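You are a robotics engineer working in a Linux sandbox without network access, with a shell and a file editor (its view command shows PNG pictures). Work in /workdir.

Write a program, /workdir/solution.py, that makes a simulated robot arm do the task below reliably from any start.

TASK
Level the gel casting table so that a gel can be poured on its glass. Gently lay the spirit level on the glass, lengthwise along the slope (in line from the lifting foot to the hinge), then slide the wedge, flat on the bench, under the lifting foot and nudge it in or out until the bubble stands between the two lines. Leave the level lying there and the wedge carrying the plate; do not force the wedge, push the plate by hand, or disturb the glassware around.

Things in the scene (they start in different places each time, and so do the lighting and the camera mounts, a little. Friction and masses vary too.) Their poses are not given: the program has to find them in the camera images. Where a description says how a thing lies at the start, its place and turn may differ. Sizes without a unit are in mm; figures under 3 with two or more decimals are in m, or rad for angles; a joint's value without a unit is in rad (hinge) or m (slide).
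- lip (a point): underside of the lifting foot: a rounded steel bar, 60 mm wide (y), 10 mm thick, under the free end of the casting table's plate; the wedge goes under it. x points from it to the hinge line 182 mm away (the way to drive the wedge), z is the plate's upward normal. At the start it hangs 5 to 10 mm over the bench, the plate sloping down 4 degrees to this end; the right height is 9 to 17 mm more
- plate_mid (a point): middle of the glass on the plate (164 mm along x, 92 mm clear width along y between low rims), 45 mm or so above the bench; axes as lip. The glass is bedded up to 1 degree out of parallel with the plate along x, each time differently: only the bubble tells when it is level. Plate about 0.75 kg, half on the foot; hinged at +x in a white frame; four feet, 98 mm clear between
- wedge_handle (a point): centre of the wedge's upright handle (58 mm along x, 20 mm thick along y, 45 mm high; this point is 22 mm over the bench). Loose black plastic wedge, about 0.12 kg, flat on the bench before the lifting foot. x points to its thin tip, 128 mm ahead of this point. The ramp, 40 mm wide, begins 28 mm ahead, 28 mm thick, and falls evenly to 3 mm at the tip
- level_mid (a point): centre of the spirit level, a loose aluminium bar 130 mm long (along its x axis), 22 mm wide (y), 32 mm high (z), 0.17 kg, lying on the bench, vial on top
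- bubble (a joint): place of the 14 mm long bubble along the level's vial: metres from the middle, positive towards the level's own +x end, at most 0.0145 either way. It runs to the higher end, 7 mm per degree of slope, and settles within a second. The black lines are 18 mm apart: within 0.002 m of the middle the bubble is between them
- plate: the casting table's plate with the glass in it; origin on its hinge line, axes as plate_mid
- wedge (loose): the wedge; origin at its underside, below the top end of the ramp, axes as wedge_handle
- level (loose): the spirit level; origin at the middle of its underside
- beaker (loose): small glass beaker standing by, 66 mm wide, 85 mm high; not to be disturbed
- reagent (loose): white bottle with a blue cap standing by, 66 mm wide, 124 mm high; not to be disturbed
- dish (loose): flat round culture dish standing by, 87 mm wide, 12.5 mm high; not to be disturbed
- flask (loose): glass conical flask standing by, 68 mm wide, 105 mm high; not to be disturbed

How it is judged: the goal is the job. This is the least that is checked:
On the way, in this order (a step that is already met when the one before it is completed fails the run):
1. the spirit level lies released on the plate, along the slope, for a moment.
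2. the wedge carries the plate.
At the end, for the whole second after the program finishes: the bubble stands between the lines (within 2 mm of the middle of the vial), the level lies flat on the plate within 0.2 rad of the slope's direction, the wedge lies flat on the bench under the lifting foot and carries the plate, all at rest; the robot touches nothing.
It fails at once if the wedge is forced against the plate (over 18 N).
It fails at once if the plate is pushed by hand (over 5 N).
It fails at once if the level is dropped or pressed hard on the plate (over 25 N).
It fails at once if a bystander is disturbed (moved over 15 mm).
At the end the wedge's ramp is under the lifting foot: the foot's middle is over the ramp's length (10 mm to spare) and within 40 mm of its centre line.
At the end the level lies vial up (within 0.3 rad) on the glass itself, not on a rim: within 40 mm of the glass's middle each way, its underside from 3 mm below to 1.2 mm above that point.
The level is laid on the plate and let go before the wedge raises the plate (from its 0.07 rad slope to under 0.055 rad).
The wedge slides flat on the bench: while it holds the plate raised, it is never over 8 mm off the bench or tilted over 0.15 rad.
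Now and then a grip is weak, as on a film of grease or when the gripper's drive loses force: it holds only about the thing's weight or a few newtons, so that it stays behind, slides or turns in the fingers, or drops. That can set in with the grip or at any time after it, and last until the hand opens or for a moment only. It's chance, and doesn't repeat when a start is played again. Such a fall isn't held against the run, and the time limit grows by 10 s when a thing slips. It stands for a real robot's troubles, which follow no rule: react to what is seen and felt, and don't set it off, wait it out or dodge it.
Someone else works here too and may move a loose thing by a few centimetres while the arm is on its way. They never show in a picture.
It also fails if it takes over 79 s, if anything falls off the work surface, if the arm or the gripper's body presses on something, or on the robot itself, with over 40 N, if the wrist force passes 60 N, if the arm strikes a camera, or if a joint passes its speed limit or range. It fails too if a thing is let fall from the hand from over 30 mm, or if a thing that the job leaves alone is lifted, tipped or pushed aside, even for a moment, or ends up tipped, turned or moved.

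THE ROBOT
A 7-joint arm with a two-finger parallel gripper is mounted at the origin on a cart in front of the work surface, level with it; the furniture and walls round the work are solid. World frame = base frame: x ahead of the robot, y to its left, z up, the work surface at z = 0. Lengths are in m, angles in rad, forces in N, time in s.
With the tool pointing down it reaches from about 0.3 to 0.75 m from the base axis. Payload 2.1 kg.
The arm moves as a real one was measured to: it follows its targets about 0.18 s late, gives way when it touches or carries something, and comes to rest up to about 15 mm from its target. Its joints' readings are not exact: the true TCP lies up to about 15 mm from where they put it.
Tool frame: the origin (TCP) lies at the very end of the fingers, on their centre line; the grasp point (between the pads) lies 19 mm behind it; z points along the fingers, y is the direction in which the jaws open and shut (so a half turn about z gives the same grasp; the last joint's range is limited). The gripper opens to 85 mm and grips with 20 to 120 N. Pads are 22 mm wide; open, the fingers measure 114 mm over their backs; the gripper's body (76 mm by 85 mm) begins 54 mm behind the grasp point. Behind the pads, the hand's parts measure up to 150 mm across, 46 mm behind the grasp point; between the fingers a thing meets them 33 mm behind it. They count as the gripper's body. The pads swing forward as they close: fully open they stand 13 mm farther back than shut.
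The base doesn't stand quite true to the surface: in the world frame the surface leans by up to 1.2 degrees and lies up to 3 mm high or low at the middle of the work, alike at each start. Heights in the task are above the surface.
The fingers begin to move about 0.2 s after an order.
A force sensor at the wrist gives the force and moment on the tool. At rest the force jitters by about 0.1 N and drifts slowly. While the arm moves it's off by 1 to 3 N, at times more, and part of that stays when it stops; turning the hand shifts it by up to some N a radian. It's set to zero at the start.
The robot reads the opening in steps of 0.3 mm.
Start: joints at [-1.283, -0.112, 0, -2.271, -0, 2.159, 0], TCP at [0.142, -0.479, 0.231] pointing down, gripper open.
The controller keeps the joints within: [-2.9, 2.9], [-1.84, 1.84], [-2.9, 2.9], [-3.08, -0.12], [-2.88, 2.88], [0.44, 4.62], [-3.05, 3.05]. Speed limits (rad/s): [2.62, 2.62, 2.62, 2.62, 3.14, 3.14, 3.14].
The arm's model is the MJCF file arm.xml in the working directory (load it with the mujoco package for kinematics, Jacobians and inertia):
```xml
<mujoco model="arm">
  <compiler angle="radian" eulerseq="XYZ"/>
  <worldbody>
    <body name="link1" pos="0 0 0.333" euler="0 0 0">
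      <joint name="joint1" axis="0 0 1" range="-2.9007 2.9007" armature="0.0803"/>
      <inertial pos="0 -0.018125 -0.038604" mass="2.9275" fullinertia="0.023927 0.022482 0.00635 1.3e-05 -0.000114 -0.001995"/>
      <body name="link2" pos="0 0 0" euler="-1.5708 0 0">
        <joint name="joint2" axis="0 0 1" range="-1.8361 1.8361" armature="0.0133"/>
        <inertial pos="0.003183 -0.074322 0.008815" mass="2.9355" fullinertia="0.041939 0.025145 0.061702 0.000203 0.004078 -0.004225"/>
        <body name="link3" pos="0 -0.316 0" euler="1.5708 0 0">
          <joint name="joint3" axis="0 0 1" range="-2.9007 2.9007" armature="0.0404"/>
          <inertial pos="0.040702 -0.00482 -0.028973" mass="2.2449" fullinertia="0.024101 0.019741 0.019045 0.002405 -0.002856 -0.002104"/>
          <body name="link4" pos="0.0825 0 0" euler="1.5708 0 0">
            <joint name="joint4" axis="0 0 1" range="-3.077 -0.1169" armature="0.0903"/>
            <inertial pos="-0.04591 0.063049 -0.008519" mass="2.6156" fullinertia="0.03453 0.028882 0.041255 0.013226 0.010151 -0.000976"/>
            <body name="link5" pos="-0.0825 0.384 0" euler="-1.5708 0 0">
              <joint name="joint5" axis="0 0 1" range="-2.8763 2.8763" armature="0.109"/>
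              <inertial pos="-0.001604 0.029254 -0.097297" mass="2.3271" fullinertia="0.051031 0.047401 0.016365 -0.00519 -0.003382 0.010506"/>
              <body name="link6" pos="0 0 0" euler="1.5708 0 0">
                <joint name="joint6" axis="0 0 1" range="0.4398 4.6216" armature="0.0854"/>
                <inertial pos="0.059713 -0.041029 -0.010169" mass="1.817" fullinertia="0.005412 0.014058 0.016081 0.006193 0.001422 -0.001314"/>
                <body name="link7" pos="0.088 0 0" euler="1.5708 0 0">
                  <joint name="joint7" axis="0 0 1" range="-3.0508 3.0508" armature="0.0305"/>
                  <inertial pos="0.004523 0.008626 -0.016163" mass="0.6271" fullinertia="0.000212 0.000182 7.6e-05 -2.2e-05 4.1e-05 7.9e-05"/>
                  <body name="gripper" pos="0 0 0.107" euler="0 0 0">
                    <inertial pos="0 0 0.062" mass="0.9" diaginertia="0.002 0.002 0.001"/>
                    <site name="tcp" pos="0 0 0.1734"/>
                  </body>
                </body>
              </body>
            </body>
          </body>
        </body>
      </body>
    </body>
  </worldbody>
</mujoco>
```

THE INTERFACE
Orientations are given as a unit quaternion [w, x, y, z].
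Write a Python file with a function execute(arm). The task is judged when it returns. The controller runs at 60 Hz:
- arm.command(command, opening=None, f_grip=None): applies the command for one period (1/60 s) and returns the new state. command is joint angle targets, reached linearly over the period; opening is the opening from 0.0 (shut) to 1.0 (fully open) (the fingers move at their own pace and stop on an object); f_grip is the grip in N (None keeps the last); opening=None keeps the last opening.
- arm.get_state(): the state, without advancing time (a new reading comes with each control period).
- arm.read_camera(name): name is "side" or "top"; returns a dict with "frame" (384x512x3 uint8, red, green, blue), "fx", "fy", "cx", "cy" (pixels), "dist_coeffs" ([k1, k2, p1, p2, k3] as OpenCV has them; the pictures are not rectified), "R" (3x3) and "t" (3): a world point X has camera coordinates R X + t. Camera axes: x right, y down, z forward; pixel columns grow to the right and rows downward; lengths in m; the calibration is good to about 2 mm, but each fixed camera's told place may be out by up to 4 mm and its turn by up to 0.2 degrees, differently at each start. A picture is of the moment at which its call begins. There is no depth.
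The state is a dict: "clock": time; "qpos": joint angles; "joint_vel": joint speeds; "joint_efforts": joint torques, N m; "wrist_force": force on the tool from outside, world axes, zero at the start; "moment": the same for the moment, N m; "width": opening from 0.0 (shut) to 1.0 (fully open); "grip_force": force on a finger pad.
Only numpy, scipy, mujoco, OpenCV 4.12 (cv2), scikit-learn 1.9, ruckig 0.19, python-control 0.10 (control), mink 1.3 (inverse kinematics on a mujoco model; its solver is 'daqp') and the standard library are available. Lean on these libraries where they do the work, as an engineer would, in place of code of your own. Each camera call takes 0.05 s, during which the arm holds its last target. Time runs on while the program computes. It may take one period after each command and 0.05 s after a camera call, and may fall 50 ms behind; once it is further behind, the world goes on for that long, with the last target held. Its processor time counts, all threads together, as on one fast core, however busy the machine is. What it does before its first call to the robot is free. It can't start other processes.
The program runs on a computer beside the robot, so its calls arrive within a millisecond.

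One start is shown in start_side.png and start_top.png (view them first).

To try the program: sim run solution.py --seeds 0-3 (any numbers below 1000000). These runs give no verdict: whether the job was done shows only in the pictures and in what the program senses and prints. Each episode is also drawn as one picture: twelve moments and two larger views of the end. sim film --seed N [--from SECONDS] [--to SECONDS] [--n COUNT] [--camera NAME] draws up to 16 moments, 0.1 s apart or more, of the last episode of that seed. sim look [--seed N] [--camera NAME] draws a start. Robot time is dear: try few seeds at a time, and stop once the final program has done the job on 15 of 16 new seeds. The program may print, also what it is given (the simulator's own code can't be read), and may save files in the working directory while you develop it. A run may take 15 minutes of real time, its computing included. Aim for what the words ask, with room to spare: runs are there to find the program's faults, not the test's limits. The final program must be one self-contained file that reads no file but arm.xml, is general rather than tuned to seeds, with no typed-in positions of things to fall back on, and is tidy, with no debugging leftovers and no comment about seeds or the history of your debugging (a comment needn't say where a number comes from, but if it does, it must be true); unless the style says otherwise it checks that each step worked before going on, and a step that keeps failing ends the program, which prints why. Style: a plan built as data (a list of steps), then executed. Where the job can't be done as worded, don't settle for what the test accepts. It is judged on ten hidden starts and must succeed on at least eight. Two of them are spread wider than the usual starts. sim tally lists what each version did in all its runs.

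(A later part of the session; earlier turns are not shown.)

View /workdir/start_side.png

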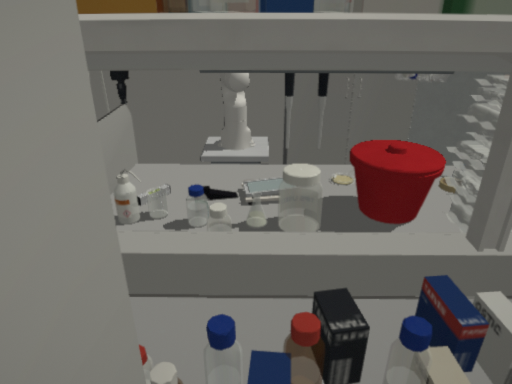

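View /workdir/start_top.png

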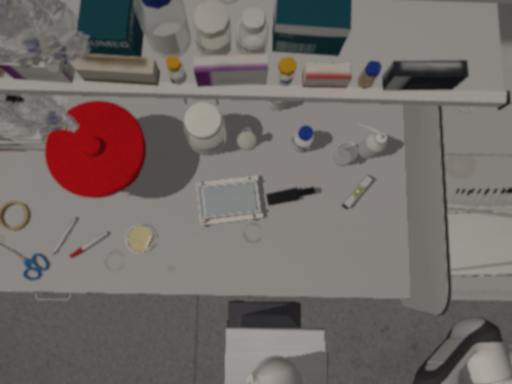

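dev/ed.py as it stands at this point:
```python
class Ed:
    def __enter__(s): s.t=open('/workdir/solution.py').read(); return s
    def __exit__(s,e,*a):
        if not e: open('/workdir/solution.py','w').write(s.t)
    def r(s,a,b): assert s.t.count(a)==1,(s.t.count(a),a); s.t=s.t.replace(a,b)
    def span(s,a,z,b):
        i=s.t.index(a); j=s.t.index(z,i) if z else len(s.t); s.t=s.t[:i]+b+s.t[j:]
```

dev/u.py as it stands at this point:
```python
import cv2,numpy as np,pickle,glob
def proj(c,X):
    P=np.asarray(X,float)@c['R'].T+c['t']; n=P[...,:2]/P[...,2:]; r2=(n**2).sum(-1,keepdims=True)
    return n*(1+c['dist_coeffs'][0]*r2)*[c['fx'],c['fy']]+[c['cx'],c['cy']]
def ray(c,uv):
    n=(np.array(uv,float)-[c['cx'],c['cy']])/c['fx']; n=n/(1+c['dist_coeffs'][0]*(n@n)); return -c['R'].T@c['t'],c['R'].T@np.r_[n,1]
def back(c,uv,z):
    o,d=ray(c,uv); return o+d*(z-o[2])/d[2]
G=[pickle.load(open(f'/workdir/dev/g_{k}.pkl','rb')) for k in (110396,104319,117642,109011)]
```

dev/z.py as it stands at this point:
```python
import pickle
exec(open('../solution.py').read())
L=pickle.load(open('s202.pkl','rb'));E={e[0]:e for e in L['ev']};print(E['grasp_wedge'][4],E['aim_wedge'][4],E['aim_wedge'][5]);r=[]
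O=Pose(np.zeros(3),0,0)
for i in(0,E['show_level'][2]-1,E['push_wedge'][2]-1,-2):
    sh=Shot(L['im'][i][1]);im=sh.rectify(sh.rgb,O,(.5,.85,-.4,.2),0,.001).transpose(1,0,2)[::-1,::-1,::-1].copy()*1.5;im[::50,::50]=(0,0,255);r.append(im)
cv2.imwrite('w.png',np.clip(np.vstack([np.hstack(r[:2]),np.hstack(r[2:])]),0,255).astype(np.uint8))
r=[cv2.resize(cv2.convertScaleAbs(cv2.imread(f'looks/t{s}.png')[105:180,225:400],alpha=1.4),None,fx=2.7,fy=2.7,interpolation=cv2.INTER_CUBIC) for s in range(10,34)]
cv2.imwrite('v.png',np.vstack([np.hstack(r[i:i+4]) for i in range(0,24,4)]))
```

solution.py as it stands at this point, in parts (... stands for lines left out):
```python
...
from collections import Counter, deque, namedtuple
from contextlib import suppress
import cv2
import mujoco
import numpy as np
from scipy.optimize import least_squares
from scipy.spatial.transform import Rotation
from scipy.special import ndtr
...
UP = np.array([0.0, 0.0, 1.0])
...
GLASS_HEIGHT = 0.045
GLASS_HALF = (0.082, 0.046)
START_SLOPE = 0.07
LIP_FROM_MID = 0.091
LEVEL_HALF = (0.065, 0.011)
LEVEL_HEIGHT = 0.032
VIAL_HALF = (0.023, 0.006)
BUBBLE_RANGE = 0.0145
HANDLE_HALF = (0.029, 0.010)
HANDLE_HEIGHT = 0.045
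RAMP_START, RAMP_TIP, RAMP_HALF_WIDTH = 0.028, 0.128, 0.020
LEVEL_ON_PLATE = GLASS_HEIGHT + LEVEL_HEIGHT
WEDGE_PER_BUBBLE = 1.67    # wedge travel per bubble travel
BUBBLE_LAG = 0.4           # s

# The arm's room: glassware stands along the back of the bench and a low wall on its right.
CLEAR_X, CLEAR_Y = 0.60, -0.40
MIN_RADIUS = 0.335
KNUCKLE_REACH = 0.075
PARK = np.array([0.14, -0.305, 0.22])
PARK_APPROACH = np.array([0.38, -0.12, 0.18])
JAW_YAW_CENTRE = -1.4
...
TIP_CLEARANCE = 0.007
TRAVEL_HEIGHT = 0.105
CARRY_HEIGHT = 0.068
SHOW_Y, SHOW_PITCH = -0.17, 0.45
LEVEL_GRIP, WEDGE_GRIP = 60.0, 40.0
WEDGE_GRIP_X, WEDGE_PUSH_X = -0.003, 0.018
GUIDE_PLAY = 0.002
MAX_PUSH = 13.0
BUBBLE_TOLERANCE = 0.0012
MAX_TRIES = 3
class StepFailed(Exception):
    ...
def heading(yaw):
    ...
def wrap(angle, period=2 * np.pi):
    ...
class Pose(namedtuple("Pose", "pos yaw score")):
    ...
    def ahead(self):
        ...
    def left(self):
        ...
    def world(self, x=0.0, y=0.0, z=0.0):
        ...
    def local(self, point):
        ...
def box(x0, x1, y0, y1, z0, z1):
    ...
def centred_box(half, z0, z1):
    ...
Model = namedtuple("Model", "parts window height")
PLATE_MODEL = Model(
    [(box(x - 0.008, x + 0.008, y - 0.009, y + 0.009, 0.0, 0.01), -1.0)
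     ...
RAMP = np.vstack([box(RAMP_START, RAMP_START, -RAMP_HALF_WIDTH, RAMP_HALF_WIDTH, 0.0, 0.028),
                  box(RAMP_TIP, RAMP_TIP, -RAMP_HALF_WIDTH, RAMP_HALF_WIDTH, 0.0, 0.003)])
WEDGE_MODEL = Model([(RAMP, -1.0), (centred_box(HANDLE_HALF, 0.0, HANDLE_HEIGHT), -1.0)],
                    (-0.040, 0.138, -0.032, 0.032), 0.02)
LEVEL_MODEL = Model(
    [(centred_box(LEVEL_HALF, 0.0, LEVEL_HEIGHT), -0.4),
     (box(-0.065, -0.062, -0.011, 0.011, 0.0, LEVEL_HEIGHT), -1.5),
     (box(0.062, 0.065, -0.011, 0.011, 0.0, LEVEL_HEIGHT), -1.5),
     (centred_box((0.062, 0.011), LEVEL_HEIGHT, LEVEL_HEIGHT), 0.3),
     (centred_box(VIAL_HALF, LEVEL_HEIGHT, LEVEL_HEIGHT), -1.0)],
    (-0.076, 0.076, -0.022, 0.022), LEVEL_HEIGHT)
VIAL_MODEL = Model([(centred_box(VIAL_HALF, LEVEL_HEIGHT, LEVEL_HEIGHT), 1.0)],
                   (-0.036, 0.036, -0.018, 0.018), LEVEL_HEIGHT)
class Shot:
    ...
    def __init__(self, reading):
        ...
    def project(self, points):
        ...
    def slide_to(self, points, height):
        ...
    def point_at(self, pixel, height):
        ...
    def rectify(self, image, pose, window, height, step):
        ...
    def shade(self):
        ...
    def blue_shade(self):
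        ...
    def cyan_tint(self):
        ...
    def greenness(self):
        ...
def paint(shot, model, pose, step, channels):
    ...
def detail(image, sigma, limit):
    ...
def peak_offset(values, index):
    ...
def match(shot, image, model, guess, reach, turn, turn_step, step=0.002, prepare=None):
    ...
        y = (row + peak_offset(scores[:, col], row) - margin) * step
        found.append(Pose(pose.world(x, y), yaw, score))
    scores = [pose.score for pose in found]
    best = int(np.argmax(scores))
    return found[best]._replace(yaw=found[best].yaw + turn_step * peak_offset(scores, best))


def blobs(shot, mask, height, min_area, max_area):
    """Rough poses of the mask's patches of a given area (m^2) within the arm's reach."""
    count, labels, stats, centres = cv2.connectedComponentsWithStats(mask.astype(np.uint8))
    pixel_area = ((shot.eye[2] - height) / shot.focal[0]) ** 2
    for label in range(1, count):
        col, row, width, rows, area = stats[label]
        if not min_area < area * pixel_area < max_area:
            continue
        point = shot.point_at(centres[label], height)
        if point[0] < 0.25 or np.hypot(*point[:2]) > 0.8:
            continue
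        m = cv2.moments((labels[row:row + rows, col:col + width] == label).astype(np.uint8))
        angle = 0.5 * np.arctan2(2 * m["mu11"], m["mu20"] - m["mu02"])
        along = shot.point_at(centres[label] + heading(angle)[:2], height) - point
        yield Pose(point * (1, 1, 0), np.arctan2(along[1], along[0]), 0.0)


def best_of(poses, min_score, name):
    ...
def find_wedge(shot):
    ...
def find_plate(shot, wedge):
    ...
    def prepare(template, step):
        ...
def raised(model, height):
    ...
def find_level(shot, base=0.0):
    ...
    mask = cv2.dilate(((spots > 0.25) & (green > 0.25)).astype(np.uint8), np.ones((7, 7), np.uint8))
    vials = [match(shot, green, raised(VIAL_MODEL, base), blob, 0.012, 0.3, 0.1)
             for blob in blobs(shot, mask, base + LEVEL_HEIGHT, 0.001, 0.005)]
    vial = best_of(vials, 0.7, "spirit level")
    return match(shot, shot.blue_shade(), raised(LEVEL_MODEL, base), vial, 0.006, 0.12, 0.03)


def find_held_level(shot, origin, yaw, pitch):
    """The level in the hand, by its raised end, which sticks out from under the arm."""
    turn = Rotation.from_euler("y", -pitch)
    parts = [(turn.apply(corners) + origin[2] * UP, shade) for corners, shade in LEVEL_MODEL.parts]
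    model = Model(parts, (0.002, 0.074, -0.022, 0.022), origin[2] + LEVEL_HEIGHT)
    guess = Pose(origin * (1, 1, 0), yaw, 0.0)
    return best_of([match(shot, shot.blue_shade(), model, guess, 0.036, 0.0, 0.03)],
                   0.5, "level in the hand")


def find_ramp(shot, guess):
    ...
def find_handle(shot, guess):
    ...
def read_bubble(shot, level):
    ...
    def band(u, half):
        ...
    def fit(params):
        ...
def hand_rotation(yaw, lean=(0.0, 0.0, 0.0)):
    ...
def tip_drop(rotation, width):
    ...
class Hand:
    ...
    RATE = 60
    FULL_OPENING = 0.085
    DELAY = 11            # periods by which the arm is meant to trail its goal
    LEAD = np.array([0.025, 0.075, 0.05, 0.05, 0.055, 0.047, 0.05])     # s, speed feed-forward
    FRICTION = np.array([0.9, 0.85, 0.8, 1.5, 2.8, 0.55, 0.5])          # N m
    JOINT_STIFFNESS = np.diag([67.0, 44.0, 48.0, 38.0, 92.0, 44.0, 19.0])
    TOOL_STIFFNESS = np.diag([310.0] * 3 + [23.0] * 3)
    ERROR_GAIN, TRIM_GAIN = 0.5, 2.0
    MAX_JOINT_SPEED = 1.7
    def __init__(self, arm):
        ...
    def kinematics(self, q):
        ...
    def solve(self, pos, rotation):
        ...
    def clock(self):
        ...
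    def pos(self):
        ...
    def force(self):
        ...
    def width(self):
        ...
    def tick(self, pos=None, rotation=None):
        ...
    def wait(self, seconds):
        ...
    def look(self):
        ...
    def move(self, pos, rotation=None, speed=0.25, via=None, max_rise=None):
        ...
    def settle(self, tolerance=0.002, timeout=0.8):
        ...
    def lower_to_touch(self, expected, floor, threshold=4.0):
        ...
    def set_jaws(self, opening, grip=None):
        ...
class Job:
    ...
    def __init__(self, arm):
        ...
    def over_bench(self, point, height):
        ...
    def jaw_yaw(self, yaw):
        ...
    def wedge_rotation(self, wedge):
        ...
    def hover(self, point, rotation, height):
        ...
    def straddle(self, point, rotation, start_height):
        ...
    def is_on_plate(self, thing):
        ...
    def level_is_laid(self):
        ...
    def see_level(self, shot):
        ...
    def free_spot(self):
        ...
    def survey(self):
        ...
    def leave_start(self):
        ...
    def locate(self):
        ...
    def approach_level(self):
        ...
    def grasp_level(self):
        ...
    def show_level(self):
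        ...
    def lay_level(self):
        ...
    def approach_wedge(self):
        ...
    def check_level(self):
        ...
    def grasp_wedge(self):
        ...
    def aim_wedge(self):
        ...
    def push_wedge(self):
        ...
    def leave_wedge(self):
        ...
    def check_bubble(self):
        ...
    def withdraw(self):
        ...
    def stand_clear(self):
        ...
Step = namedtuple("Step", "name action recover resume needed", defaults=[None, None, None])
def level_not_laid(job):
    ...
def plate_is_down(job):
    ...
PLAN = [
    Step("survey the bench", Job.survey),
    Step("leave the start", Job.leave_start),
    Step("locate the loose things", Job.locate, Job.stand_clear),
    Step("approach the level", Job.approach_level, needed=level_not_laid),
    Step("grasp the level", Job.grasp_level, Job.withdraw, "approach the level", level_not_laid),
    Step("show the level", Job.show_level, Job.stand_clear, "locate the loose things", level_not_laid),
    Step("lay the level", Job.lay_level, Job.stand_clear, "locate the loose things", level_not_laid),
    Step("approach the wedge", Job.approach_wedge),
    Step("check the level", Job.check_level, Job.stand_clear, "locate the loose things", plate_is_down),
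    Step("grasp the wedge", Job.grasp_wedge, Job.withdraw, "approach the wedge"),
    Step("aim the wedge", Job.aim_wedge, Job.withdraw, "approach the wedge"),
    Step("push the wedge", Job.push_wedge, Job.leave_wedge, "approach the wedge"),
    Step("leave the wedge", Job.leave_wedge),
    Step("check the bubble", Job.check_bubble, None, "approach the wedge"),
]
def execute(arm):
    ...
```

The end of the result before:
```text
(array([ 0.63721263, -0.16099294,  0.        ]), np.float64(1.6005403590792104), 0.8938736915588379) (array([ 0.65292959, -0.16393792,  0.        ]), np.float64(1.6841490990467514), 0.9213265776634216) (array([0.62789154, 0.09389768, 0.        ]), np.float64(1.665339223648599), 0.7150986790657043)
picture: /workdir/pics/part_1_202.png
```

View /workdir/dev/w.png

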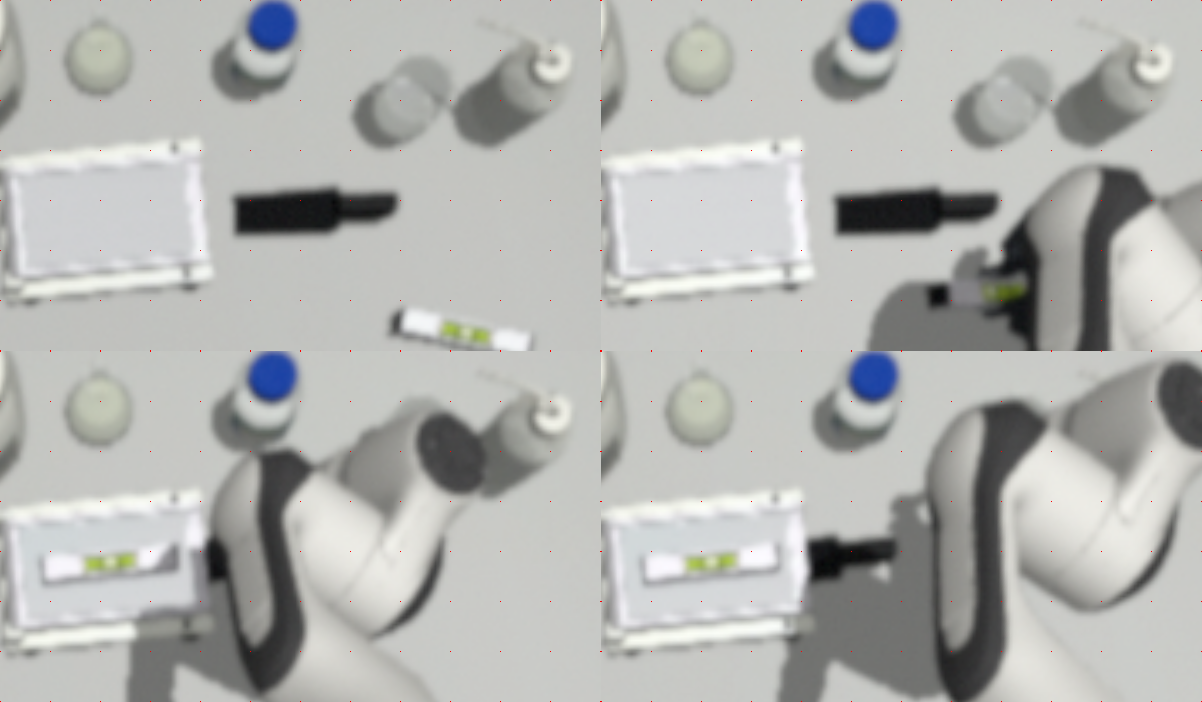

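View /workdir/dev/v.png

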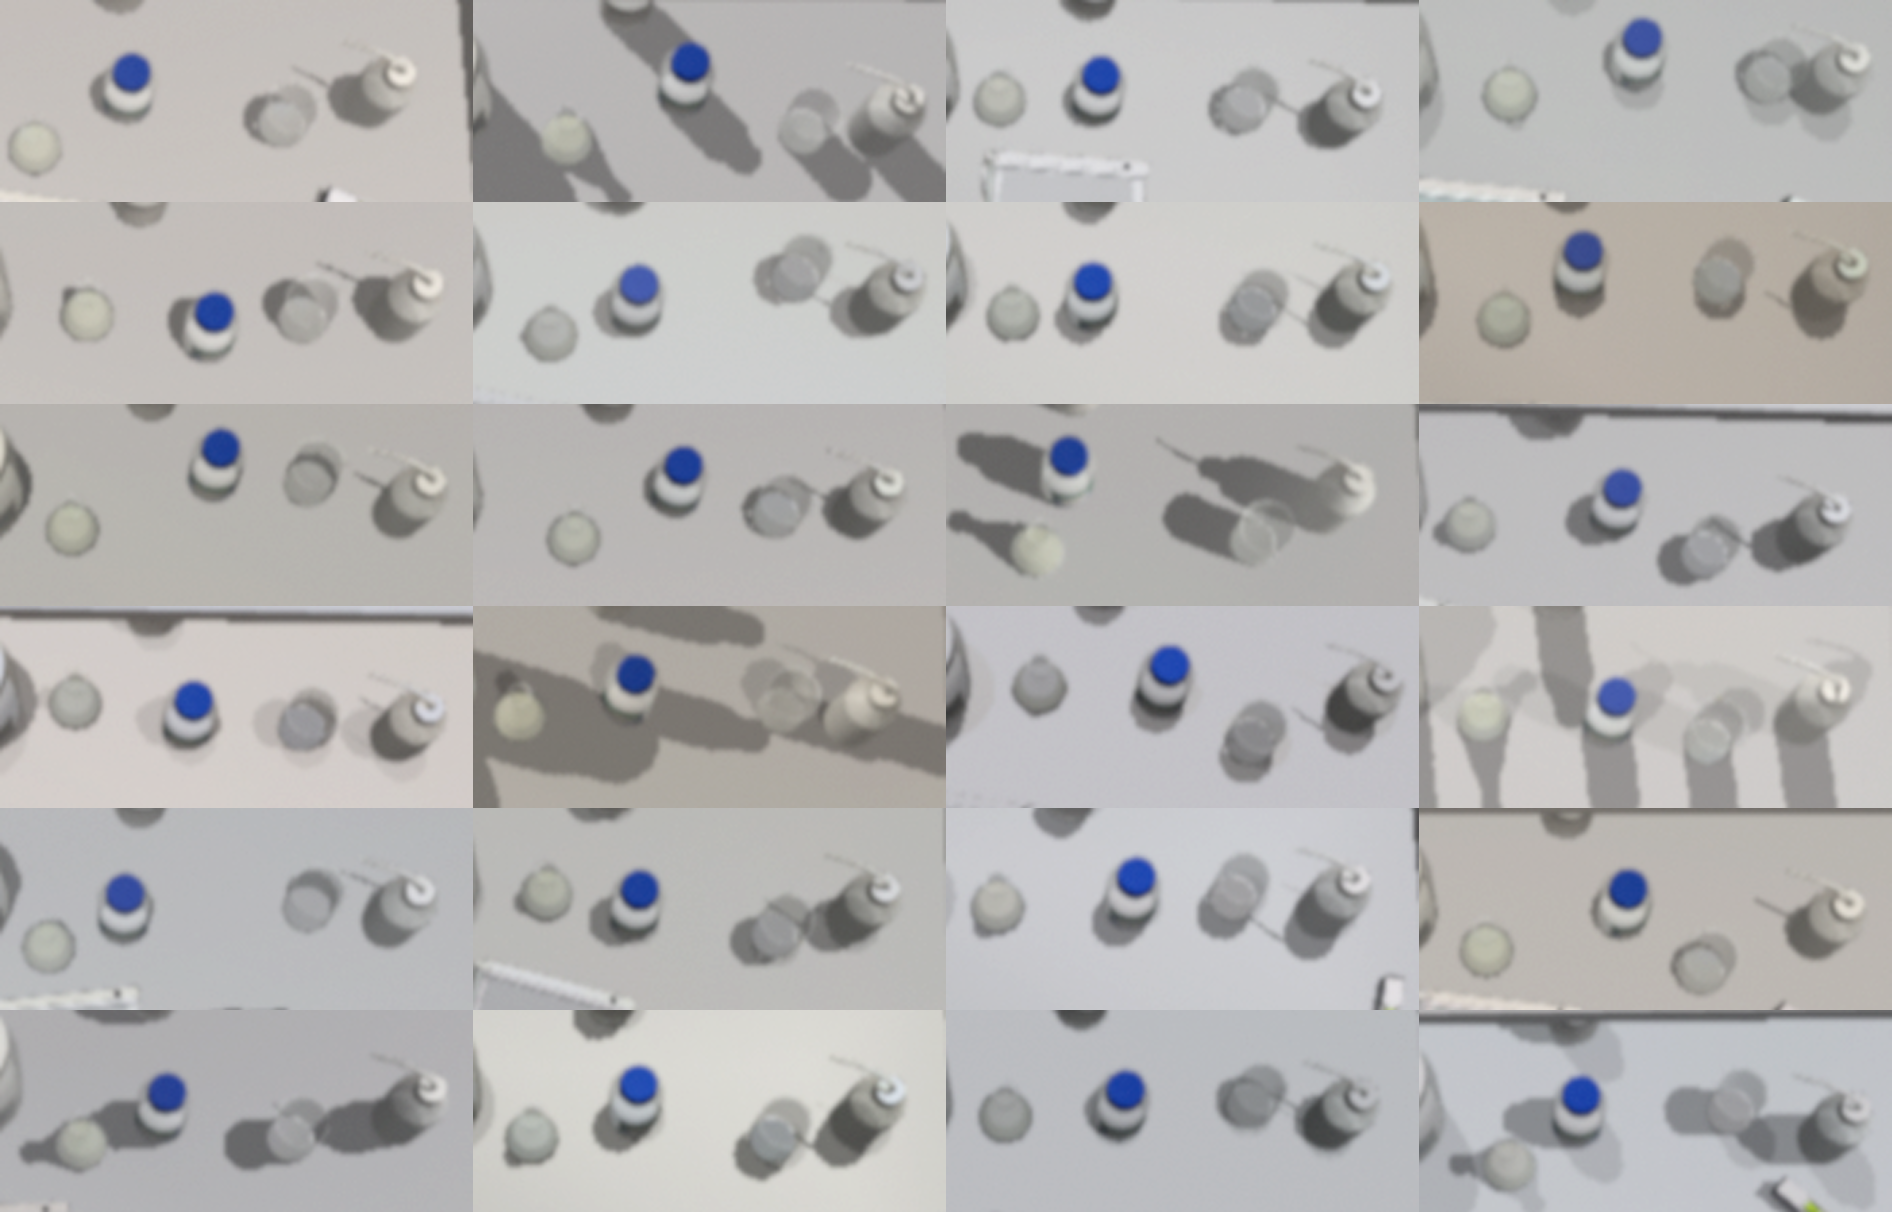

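```bash
cd /workdir; for s in $(seq 300 419); do f=$(sim look --seed $s --camera top | cut -d' ' -f2); cp $f dev/looks/t$s.png; done; cd dev; python3 - <<'E'
from ed import Ed
with Ed() as e:
    e.r("def find_held_level(",'''def find_reagent(shot):
    """The reagent bottle's place, from its blue cap."""
    red, green, blue = cv2.split(shot.rgb)
    caps = blobs(shot, blue > 1.3 * np.maximum(red, green) + 5, REAGENT_HEIGHT - 0.01, 0.0008, 0.003, 0.9)
    return [cap.pos for cap in caps]


def find_beaker(shot):
    """The clear beaker's place: where the circles of its base and its rim both show."""
    step = 0.003
    origin = Pose(np.zeros(3), 0.0, 0.0)
    window = (0.3, 0.9, -0.45, 0.45)
    dy, dx = np.mgrid[-13:14, -13:14]
    ring = np.exp(-(np.hypot(dx, dy) - GLASSWARE_RADIUS / step) ** 2)
    angle = 2 * np.arctan2(dy, dx)
    scores = []
    for height in (0.003, BEAKER_HEIGHT):
        view = shot.rectify(shot.shade(), origin, window, height, step)
        gy, gx = np.gradient(view)
        strength = gx ** 2 + gy ** 2 + 0.008 ** 2
        scores.append((cv2.filter2D((gx ** 2 - gy ** 2) / strength, -1, ring * np.cos(angle))
                       + cv2.filter2D(2 * gx * gy / strength, -1, ring * np.sin(angle))) / ring.sum())
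    _, score, _, (col, row) = cv2.minMaxLoc(np.minimum(*scores))
    return [origin.world(window[0] + col * step, window[2] + row * step)], score


def find_held_level(''')
    e.r("min_area, max_area):","min_area, max_area, reach=0.8):");e.r("np.hypot(*point[:2]) > 0.8:","np.hypot(*point[:2]) > reach:")
E
cat > t2.py <<'E'
import u,time,pickle,glob
exec(open('../solution.py').read())
np.set_printoptions(precision=3,suppress=True,linewidth=200)
c0=u.G[3]['top'][0];D=[];I={};sift=cv2.SIFT_create();k0,d0=sift.detectAndCompute(c0['frame'],None);K=np.array([[c0['fx'],0,c0['cx']],[0,c0['fy'],c0['cy']],[0,0,1]]);CAM={}
def rays(p):r=np.c_[p,np.ones(len(p))]@np.linalg.inv(K).T;return r/np.linalg.norm(r,axis=1)[:,None]
for s in [*range(10,130),*range(300,420)]:
    c=dict(c0);c['frame']=cv2.imread(f'looks/t{s}.png')[...,::-1].copy();k,d=sift.detectAndCompute(c['frame'],None)
    m=[a for a,b in cv2.BFMatcher().knnMatch(d0,d,2) if a.distance<.75*b.distance];p0=np.array([k0[a.queryIdx].pt for a in m]);p1=np.array([k[a.trainIdx].pt for a in m]);ok=cv2.findHomography(p0,p1,cv2.RANSAC,3)[1].ravel()>0
    c['R']=Rotation.align_vectors(rays(p1[ok]),rays(p0[ok]))[0].as_matrix()@c0['R'];c['t']=c['R']@c0['R'].T@c0['t'];CAM[s]=c;sh=Shot(c)
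    try: w=find_wedge(sh);p=find_plate(sh,w);l=find_level(sh)
    except StepFailed as e: print(s,e);continue
    r=find_reagent(sh);(b,),sc=find_beaker(sh)
    if len(r)!=1: print(s,r)
    r=r[0];n=np.linalg.norm
    im=cv2.resize(c['frame'][...,::-1],None,fx=2,fy=2,interpolation=cv2.INTER_CUBIC)
    for q in [b,r,w.pos,l.world(.065,0,.03)]+[p.world(a*.082,e*.046,.045) for a in(-1,1) for e in (-1,1)]: cv2.circle(im,tuple(map(int,sh.project(q)*2+1)),2,(0,0,255),-1)
    im=im[190:580,260:860].copy(); cv2.putText(im,f'{s} {sc:.2f} {p.score:.2f}',(5,380),0,.7,(0,255,255),2); I[s]=im
    D.append([s,sc,*b[:2],*r[:2],*w.pos[:2],n(b-w.pos),n(r-w.pos),n(b-l.pos),n(r-l.pos),p.score,*p.local(w.world(.128)),*l.pos[:2],n(l.pos-w.pos)])
pickle.dump(CAM,open('cams.pkl','wb'))
D=np.array(D);print(np.percentile(D,[0,1,3,10,50,90,97,99,100],axis=0))
S=[*D[D[:,1].argsort()[:3],0],*D[D[:,8].argsort()[:3],0],*D[D[:,9].argsort()[:2],0],*D[D[:,10].argsort()[:2],0],*D[D[:,12].argsort()[:2],0]];ims=[I[int(s)] for s in S]
cv2.imwrite('v.png',np.vstack([np.hstack(ims[i:i+3]) for i in range(0,12,3)]))
E
OMP_NUM_THREADS=1 python3 t2.py
```

View /workdir/dev/v.png

```text
Traceback (most recent call last):
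  File "/workdir/dev/t2.py", line 12, in <module>
    r=find_reagent(sh);(b,),sc=find_beaker(sh)
  File "<string>", line 296, in find_reagent
NameError: name 'REAGENT_HEIGHT' is not defined. Did you mean: 'TRAVEL_HEIGHT'?
```

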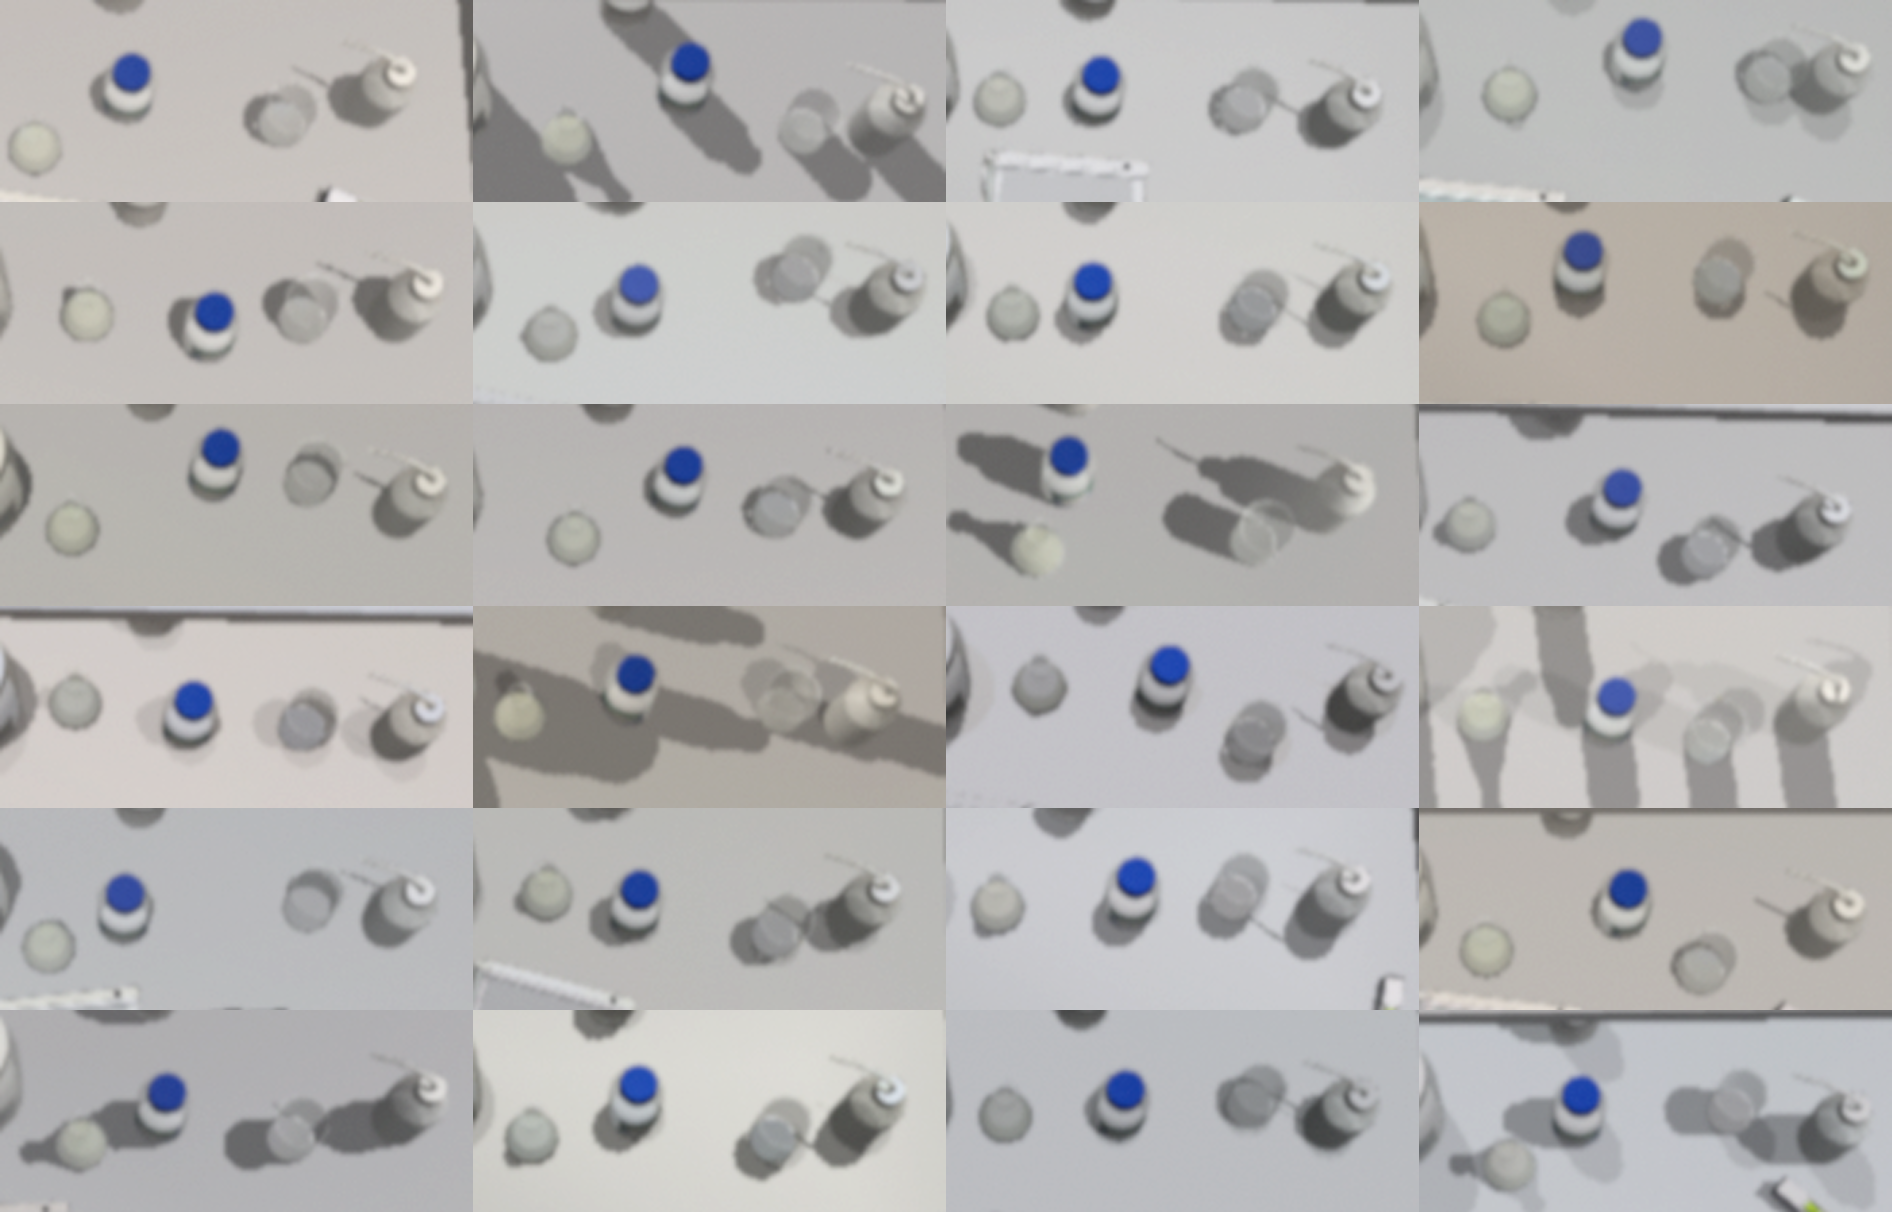

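```bash
cd /workdir/dev; grep -q '^GLASSWARE_RADIUS' ../solution.py || sed -i 's/^LEVEL_ON_PLATE = /GLASSWARE_RADIUS, BEAKER_HEIGHT, REAGENT_HEIGHT = 0.033, 0.085, 0.124\n&/' ../solution.py; OMP_NUM_THREADS=1 python3 t2.py
```

View /workdir/dev/v.png

```text
11 [array([ 0.778, -0.063,  0.   ]), array([0.309, 0.739, 0.   ])]
24 [array([ 0.762, -0.066,  0.   ]), array([0.324, 0.732, 0.   ])]
26 [array([0.742, 0.027, 0.   ]), array([0.329, 0.72 , 0.   ])]
28 [array([ 0.746, -0.062,  0.   ]), array([0.313, 0.735, 0.   ])]
32 [array([ 0.752, -0.033,  0.   ]), array([0.327, 0.724, 0.   ])]
33 [array([0.767, 0.001, 0.   ]), array([0.334, 0.72 , 0.   ])]
47 [array([ 0.73 , -0.119,  0.   ]), array([0.319, 0.729, 0.   ])]
56 [array([ 0.757, -0.055,  0.   ]), array([0.328, 0.728, 0.   ])]
61 [array([ 0.756, -0.068,  0.   ]), array([0.315, 0.733, 0.   ])]
62 [array([ 0.752, -0.065,  0.   ]), array([0.328, 0.724, 0.   ])]
73 [array([ 0.742, -0.069,  0.   ]), array([0.32 , 0.729, 0.   ])]
76 [array([0.758, 0.027, 0.   ]), array([0.322, 0.729, 0.   ])]
78 [array([ 0.78 , -0.041,  0.   ]), array([0.328, 0.723, 0.   ])]
80 [array([ 0.738, -0.105,  0.   ]), array([0.314, 0.735, 0.   ])]
89 [array([0.713, 0.002, 0.   ]), array([0.316, 0.731, 0.   ])]
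91 [array([ 0.72 , -0.025,  0.   ]), array([0.317, 0.736, 0.   ])]
94 [array([ 0.748, -0.086,  0.   ]), array([0.324, 0.719, 0.   ])]
95 [array([0.701, 0.021, 0.   ]), array([0.313, 0.733, 0.   ])]
106 [array([ 0.805, -0.087,  0.   ]), array([0.317, 0.722, 0.   ])]
303 [array([ 0.791, -0.031,  0.   ]), array([0.312, 0.738, 0.   ])]
312 [array([ 0.718, -0.036,  0.   ]), array([0.32 , 0.732, 0.   ])]
343 [array([ 0.737, -0.059,  0.   ]), array([0.322, 0.719, 0.   ])]
348 [array([ 0.737, -0.032,  0.   ]), array([0.317, 0.738, 0.   ])]
353 [array([ 0.769, -0.06 ,  0.   ]), array([0.332, 0.716, 0.   ])]
359 the casting table is not to be seen
372 [array([ 0.784, -0.057,  0.   ]), array([0.323, 0.724, 0.   ])]
375 [array([0.758, 0.01 , 0.   ]), array([0.322, 0.735, 0.   ])]
390 [array([ 0.759, -0.026,  0.   ]), array([0.329, 0.727, 0.   ])]
392 [array([ 0.754, -0.025,  0.   ]), array([0.328, 0.723, 0.   ])]
393 [array([ 0.735, -0.021,  0.   ]), array([0.32 , 0.728, 0.   ])]
395 [array([ 0.789, -0.06 ,  0.   ]), array([0.316, 0.736, 0.   ])]
398 [array([ 0.734, -0.027,  0.   ]), array([0.321, 0.73 , 0.   ])]
405 [array([ 0.785, -0.023,  0.   ]), array([0.308, 0.732, 0.   ])]
411 [array([ 0.765, -0.037,  0.   ]), array([0.332, 0.718, 0.   ])]
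413 [array([ 0.775, -0.053,  0.   ]), array([0.32, 0.73, 0.  ])]
417 [array([ 0.757, -0.055,  0.   ]), array([0.328, 0.724, 0.   ])]
[[ 10.      0.429   0.426  -0.315   0.695  -0.119   0.392  -0.241   0.105   0.106   0.099   0.179   0.324  -0.144  -0.036   0.356  -0.391   0.07 ]
 [ 12.38    0.456   0.439  -0.312   0.699  -0.111   0.404  -0.225   0.112   0.12    0.126   0.205   0.391  -0.139  -0.034   0.375  -0.377   0.099]
 [ 17.14    0.479   0.661  -0.299   0.709  -0.097   0.416  -0.202   0.129   0.139   0.142   0.226   0.419  -0.137  -0.027   0.382  -0.369   0.12 ]
 [ 33.8     0.513   0.69   -0.228   0.721  -0.08    0.429  -0.157   0.164   0.172   0.166   0.261   0.483  -0.135  -0.021   0.407  -0.338   0.14 ]
 [129.      0.601   0.729  -0.192   0.754  -0.046   0.505  -0.059   0.273   0.253   0.287   0.347   0.615  -0.12   -0.001   0.485  -0.266   0.213]
 [395.2     0.701   0.771   0.082   0.783   0.003   0.601   0.028   0.367   0.338   0.415   0.438   0.724  -0.105   0.021   0.584  -0.183   0.326]
 [411.86    0.738   0.783   0.114   0.799   0.026   0.639   0.048   0.398   0.37    0.479   0.473   0.765  -0.102   0.031   0.603  -0.164   0.381]
 [416.62    0.768   0.799   0.121   0.805   0.032   0.647   0.064   0.42    0.386   0.515   0.488   0.787  -0.1     0.036   0.631  -0.152   0.401]
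 [419.      0.797   0.828   0.126   0.814   0.037   0.656   0.071   0.439   0.395   0.54    0.508   0.835  -0.098   0.039   0.641  -0.143   0.409]]
```

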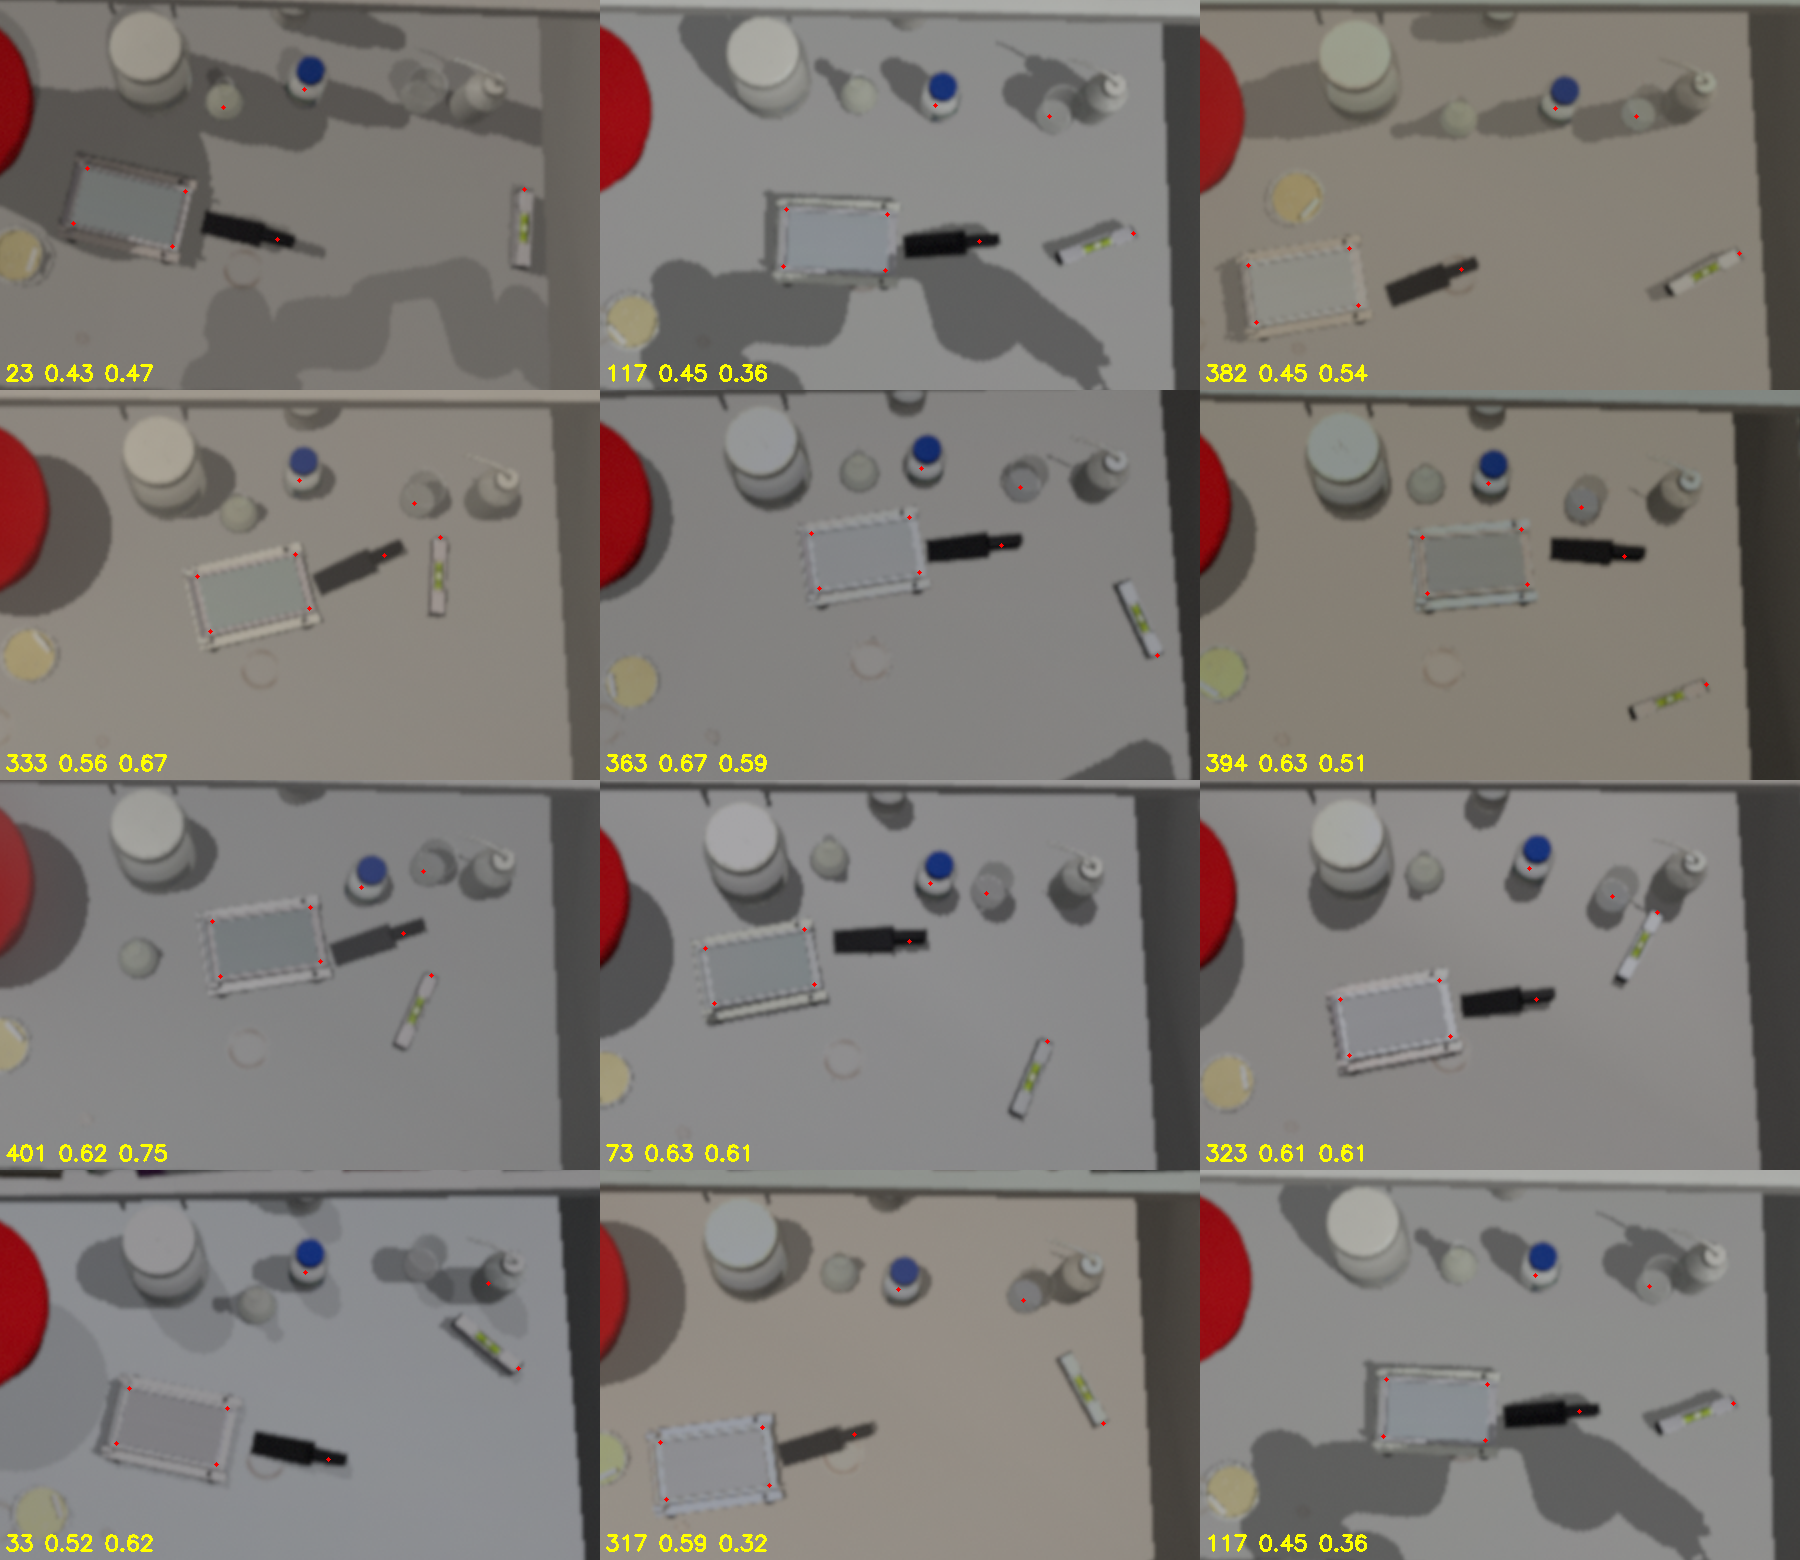

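```bash
cd /workdir/dev; python3 - <<'E'
from ed import Ed
with Ed() as e:
    e.span("def find_reagent(","def find_held_level(",'''def find_glassware(shot):
    """Places of upright vessels: a blue cap, or circles showing at both base and rim."""
    red, green, blue = cv2.split(shot.rgb)
    is_blue = blue > 1.3 * np.maximum(red, green) + 5
    places = [cap.pos for cap in blobs(shot, is_blue, REAGENT_HEIGHT - 0.01, 0.0008, 0.003, 0.9)]

    step, window = 0.003, (0.3, 0.9, -0.45, 0.45)
    origin = Pose(np.zeros(3), 0.0, 0.0)
    dy, dx = np.mgrid[-13:14, -13:14]
    ring = np.exp(-(np.hypot(dx, dy) - GLASSWARE_RADIUS / step) ** 2)
    ring, angle = ring / ring.sum(), 2 * np.arctan2(dy, dx)
    roundness = []
    for height in (0.003, BEAKER_HEIGHT):
        gy, gx = np.gradient(shot.rectify(shot.shade(), origin, window, height, step))
        strength = gx ** 2 + gy ** 2 + 0.008 ** 2
        roundness.append(cv2.filter2D((gx ** 2 - gy ** 2) / strength, -1, ring * np.cos(angle))
                         + cv2.filter2D(2 * gx * gy / strength, -1, ring * np.sin(angle)))
    both = np.minimum(*roundness)
    peaks = np.argwhere((both > 0.36) & (both == cv2.dilate(both, np.ones((25, 25), np.uint8))))
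    return places + [origin.world(window[0] + col * step, window[2] + row * step) for row, col in peaks]


''')
E
cat > t3.py <<'E'
import pickle,time
exec(open('../solution.py').read())
import matplotlib; matplotlib.use('Agg'); import matplotlib.pyplot as plt
CAM=pickle.load(open('cams.pkl','rb'));P=[];odd=[]
for s,c in CAM.items():
    g=find_glassware(Shot(c));P+=g
    if any(q[0]<.655 and -.4<q[1]<.3 and np.hypot(q[0]-.435,q[1]-.11)>.03 for q in g):odd.append(s)
print(odd,np.mean([any(q[0]>.66 and -.26<q[1]<-.12 for q in find_glassware(Shot(c))) for c in CAM.values()]))
P=np.array(P);f,ax=plt.subplots(3,4,figsize=(22,13));ax=ax.ravel();ax[0].plot(-P[:,1],P[:,0],'.');ax[0].grid()
best_of=lambda p,*a:max(p,key=lambda x:x.score)
for a,s in zip(ax[1:],[359]+odd):
    sh=Shot(CAM[s]);a.imshow(sh.rgb/200);p=find_plate(sh,find_wedge(sh));uv=sh.project(np.array(find_glassware(sh)+[p.world(a*.082,e*.046,.045) for a in(-1,1) for e in (-1,1)]));a.plot(*uv.T,'r.');a.set_xlim(120,430);a.set_ylim(300,90);a.set_title(f'{s} {p.score:.2f}')
plt.tight_layout();plt.savefig('v.png',dpi=80)
E
python3 t3.py 2>&1 | grep -v Clipping
```

View /workdir/dev/v.png

```text
[14, 19, 21, 23, 27, 30, 33, 42, 44, 45, 46, 48, 50, 56, 58, 60, 63, 65, 67, 68, 72, 73, 74, 76, 77, 84, 86, 90, 99, 106, 112, 116, 119, 120, 123, 126, 300, 311, 313, 314, 315, 320, 328, 329, 331, 333, 336, 338, 340, 343, 344, 347, 352, 353, 354, 356, 357, 358, 362, 366, 373, 376, 383, 384, 387, 388, 396, 399, 400, 401, 402, 405, 407, 409, 411, 412, 418, 419] 0.9791666666666666
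```

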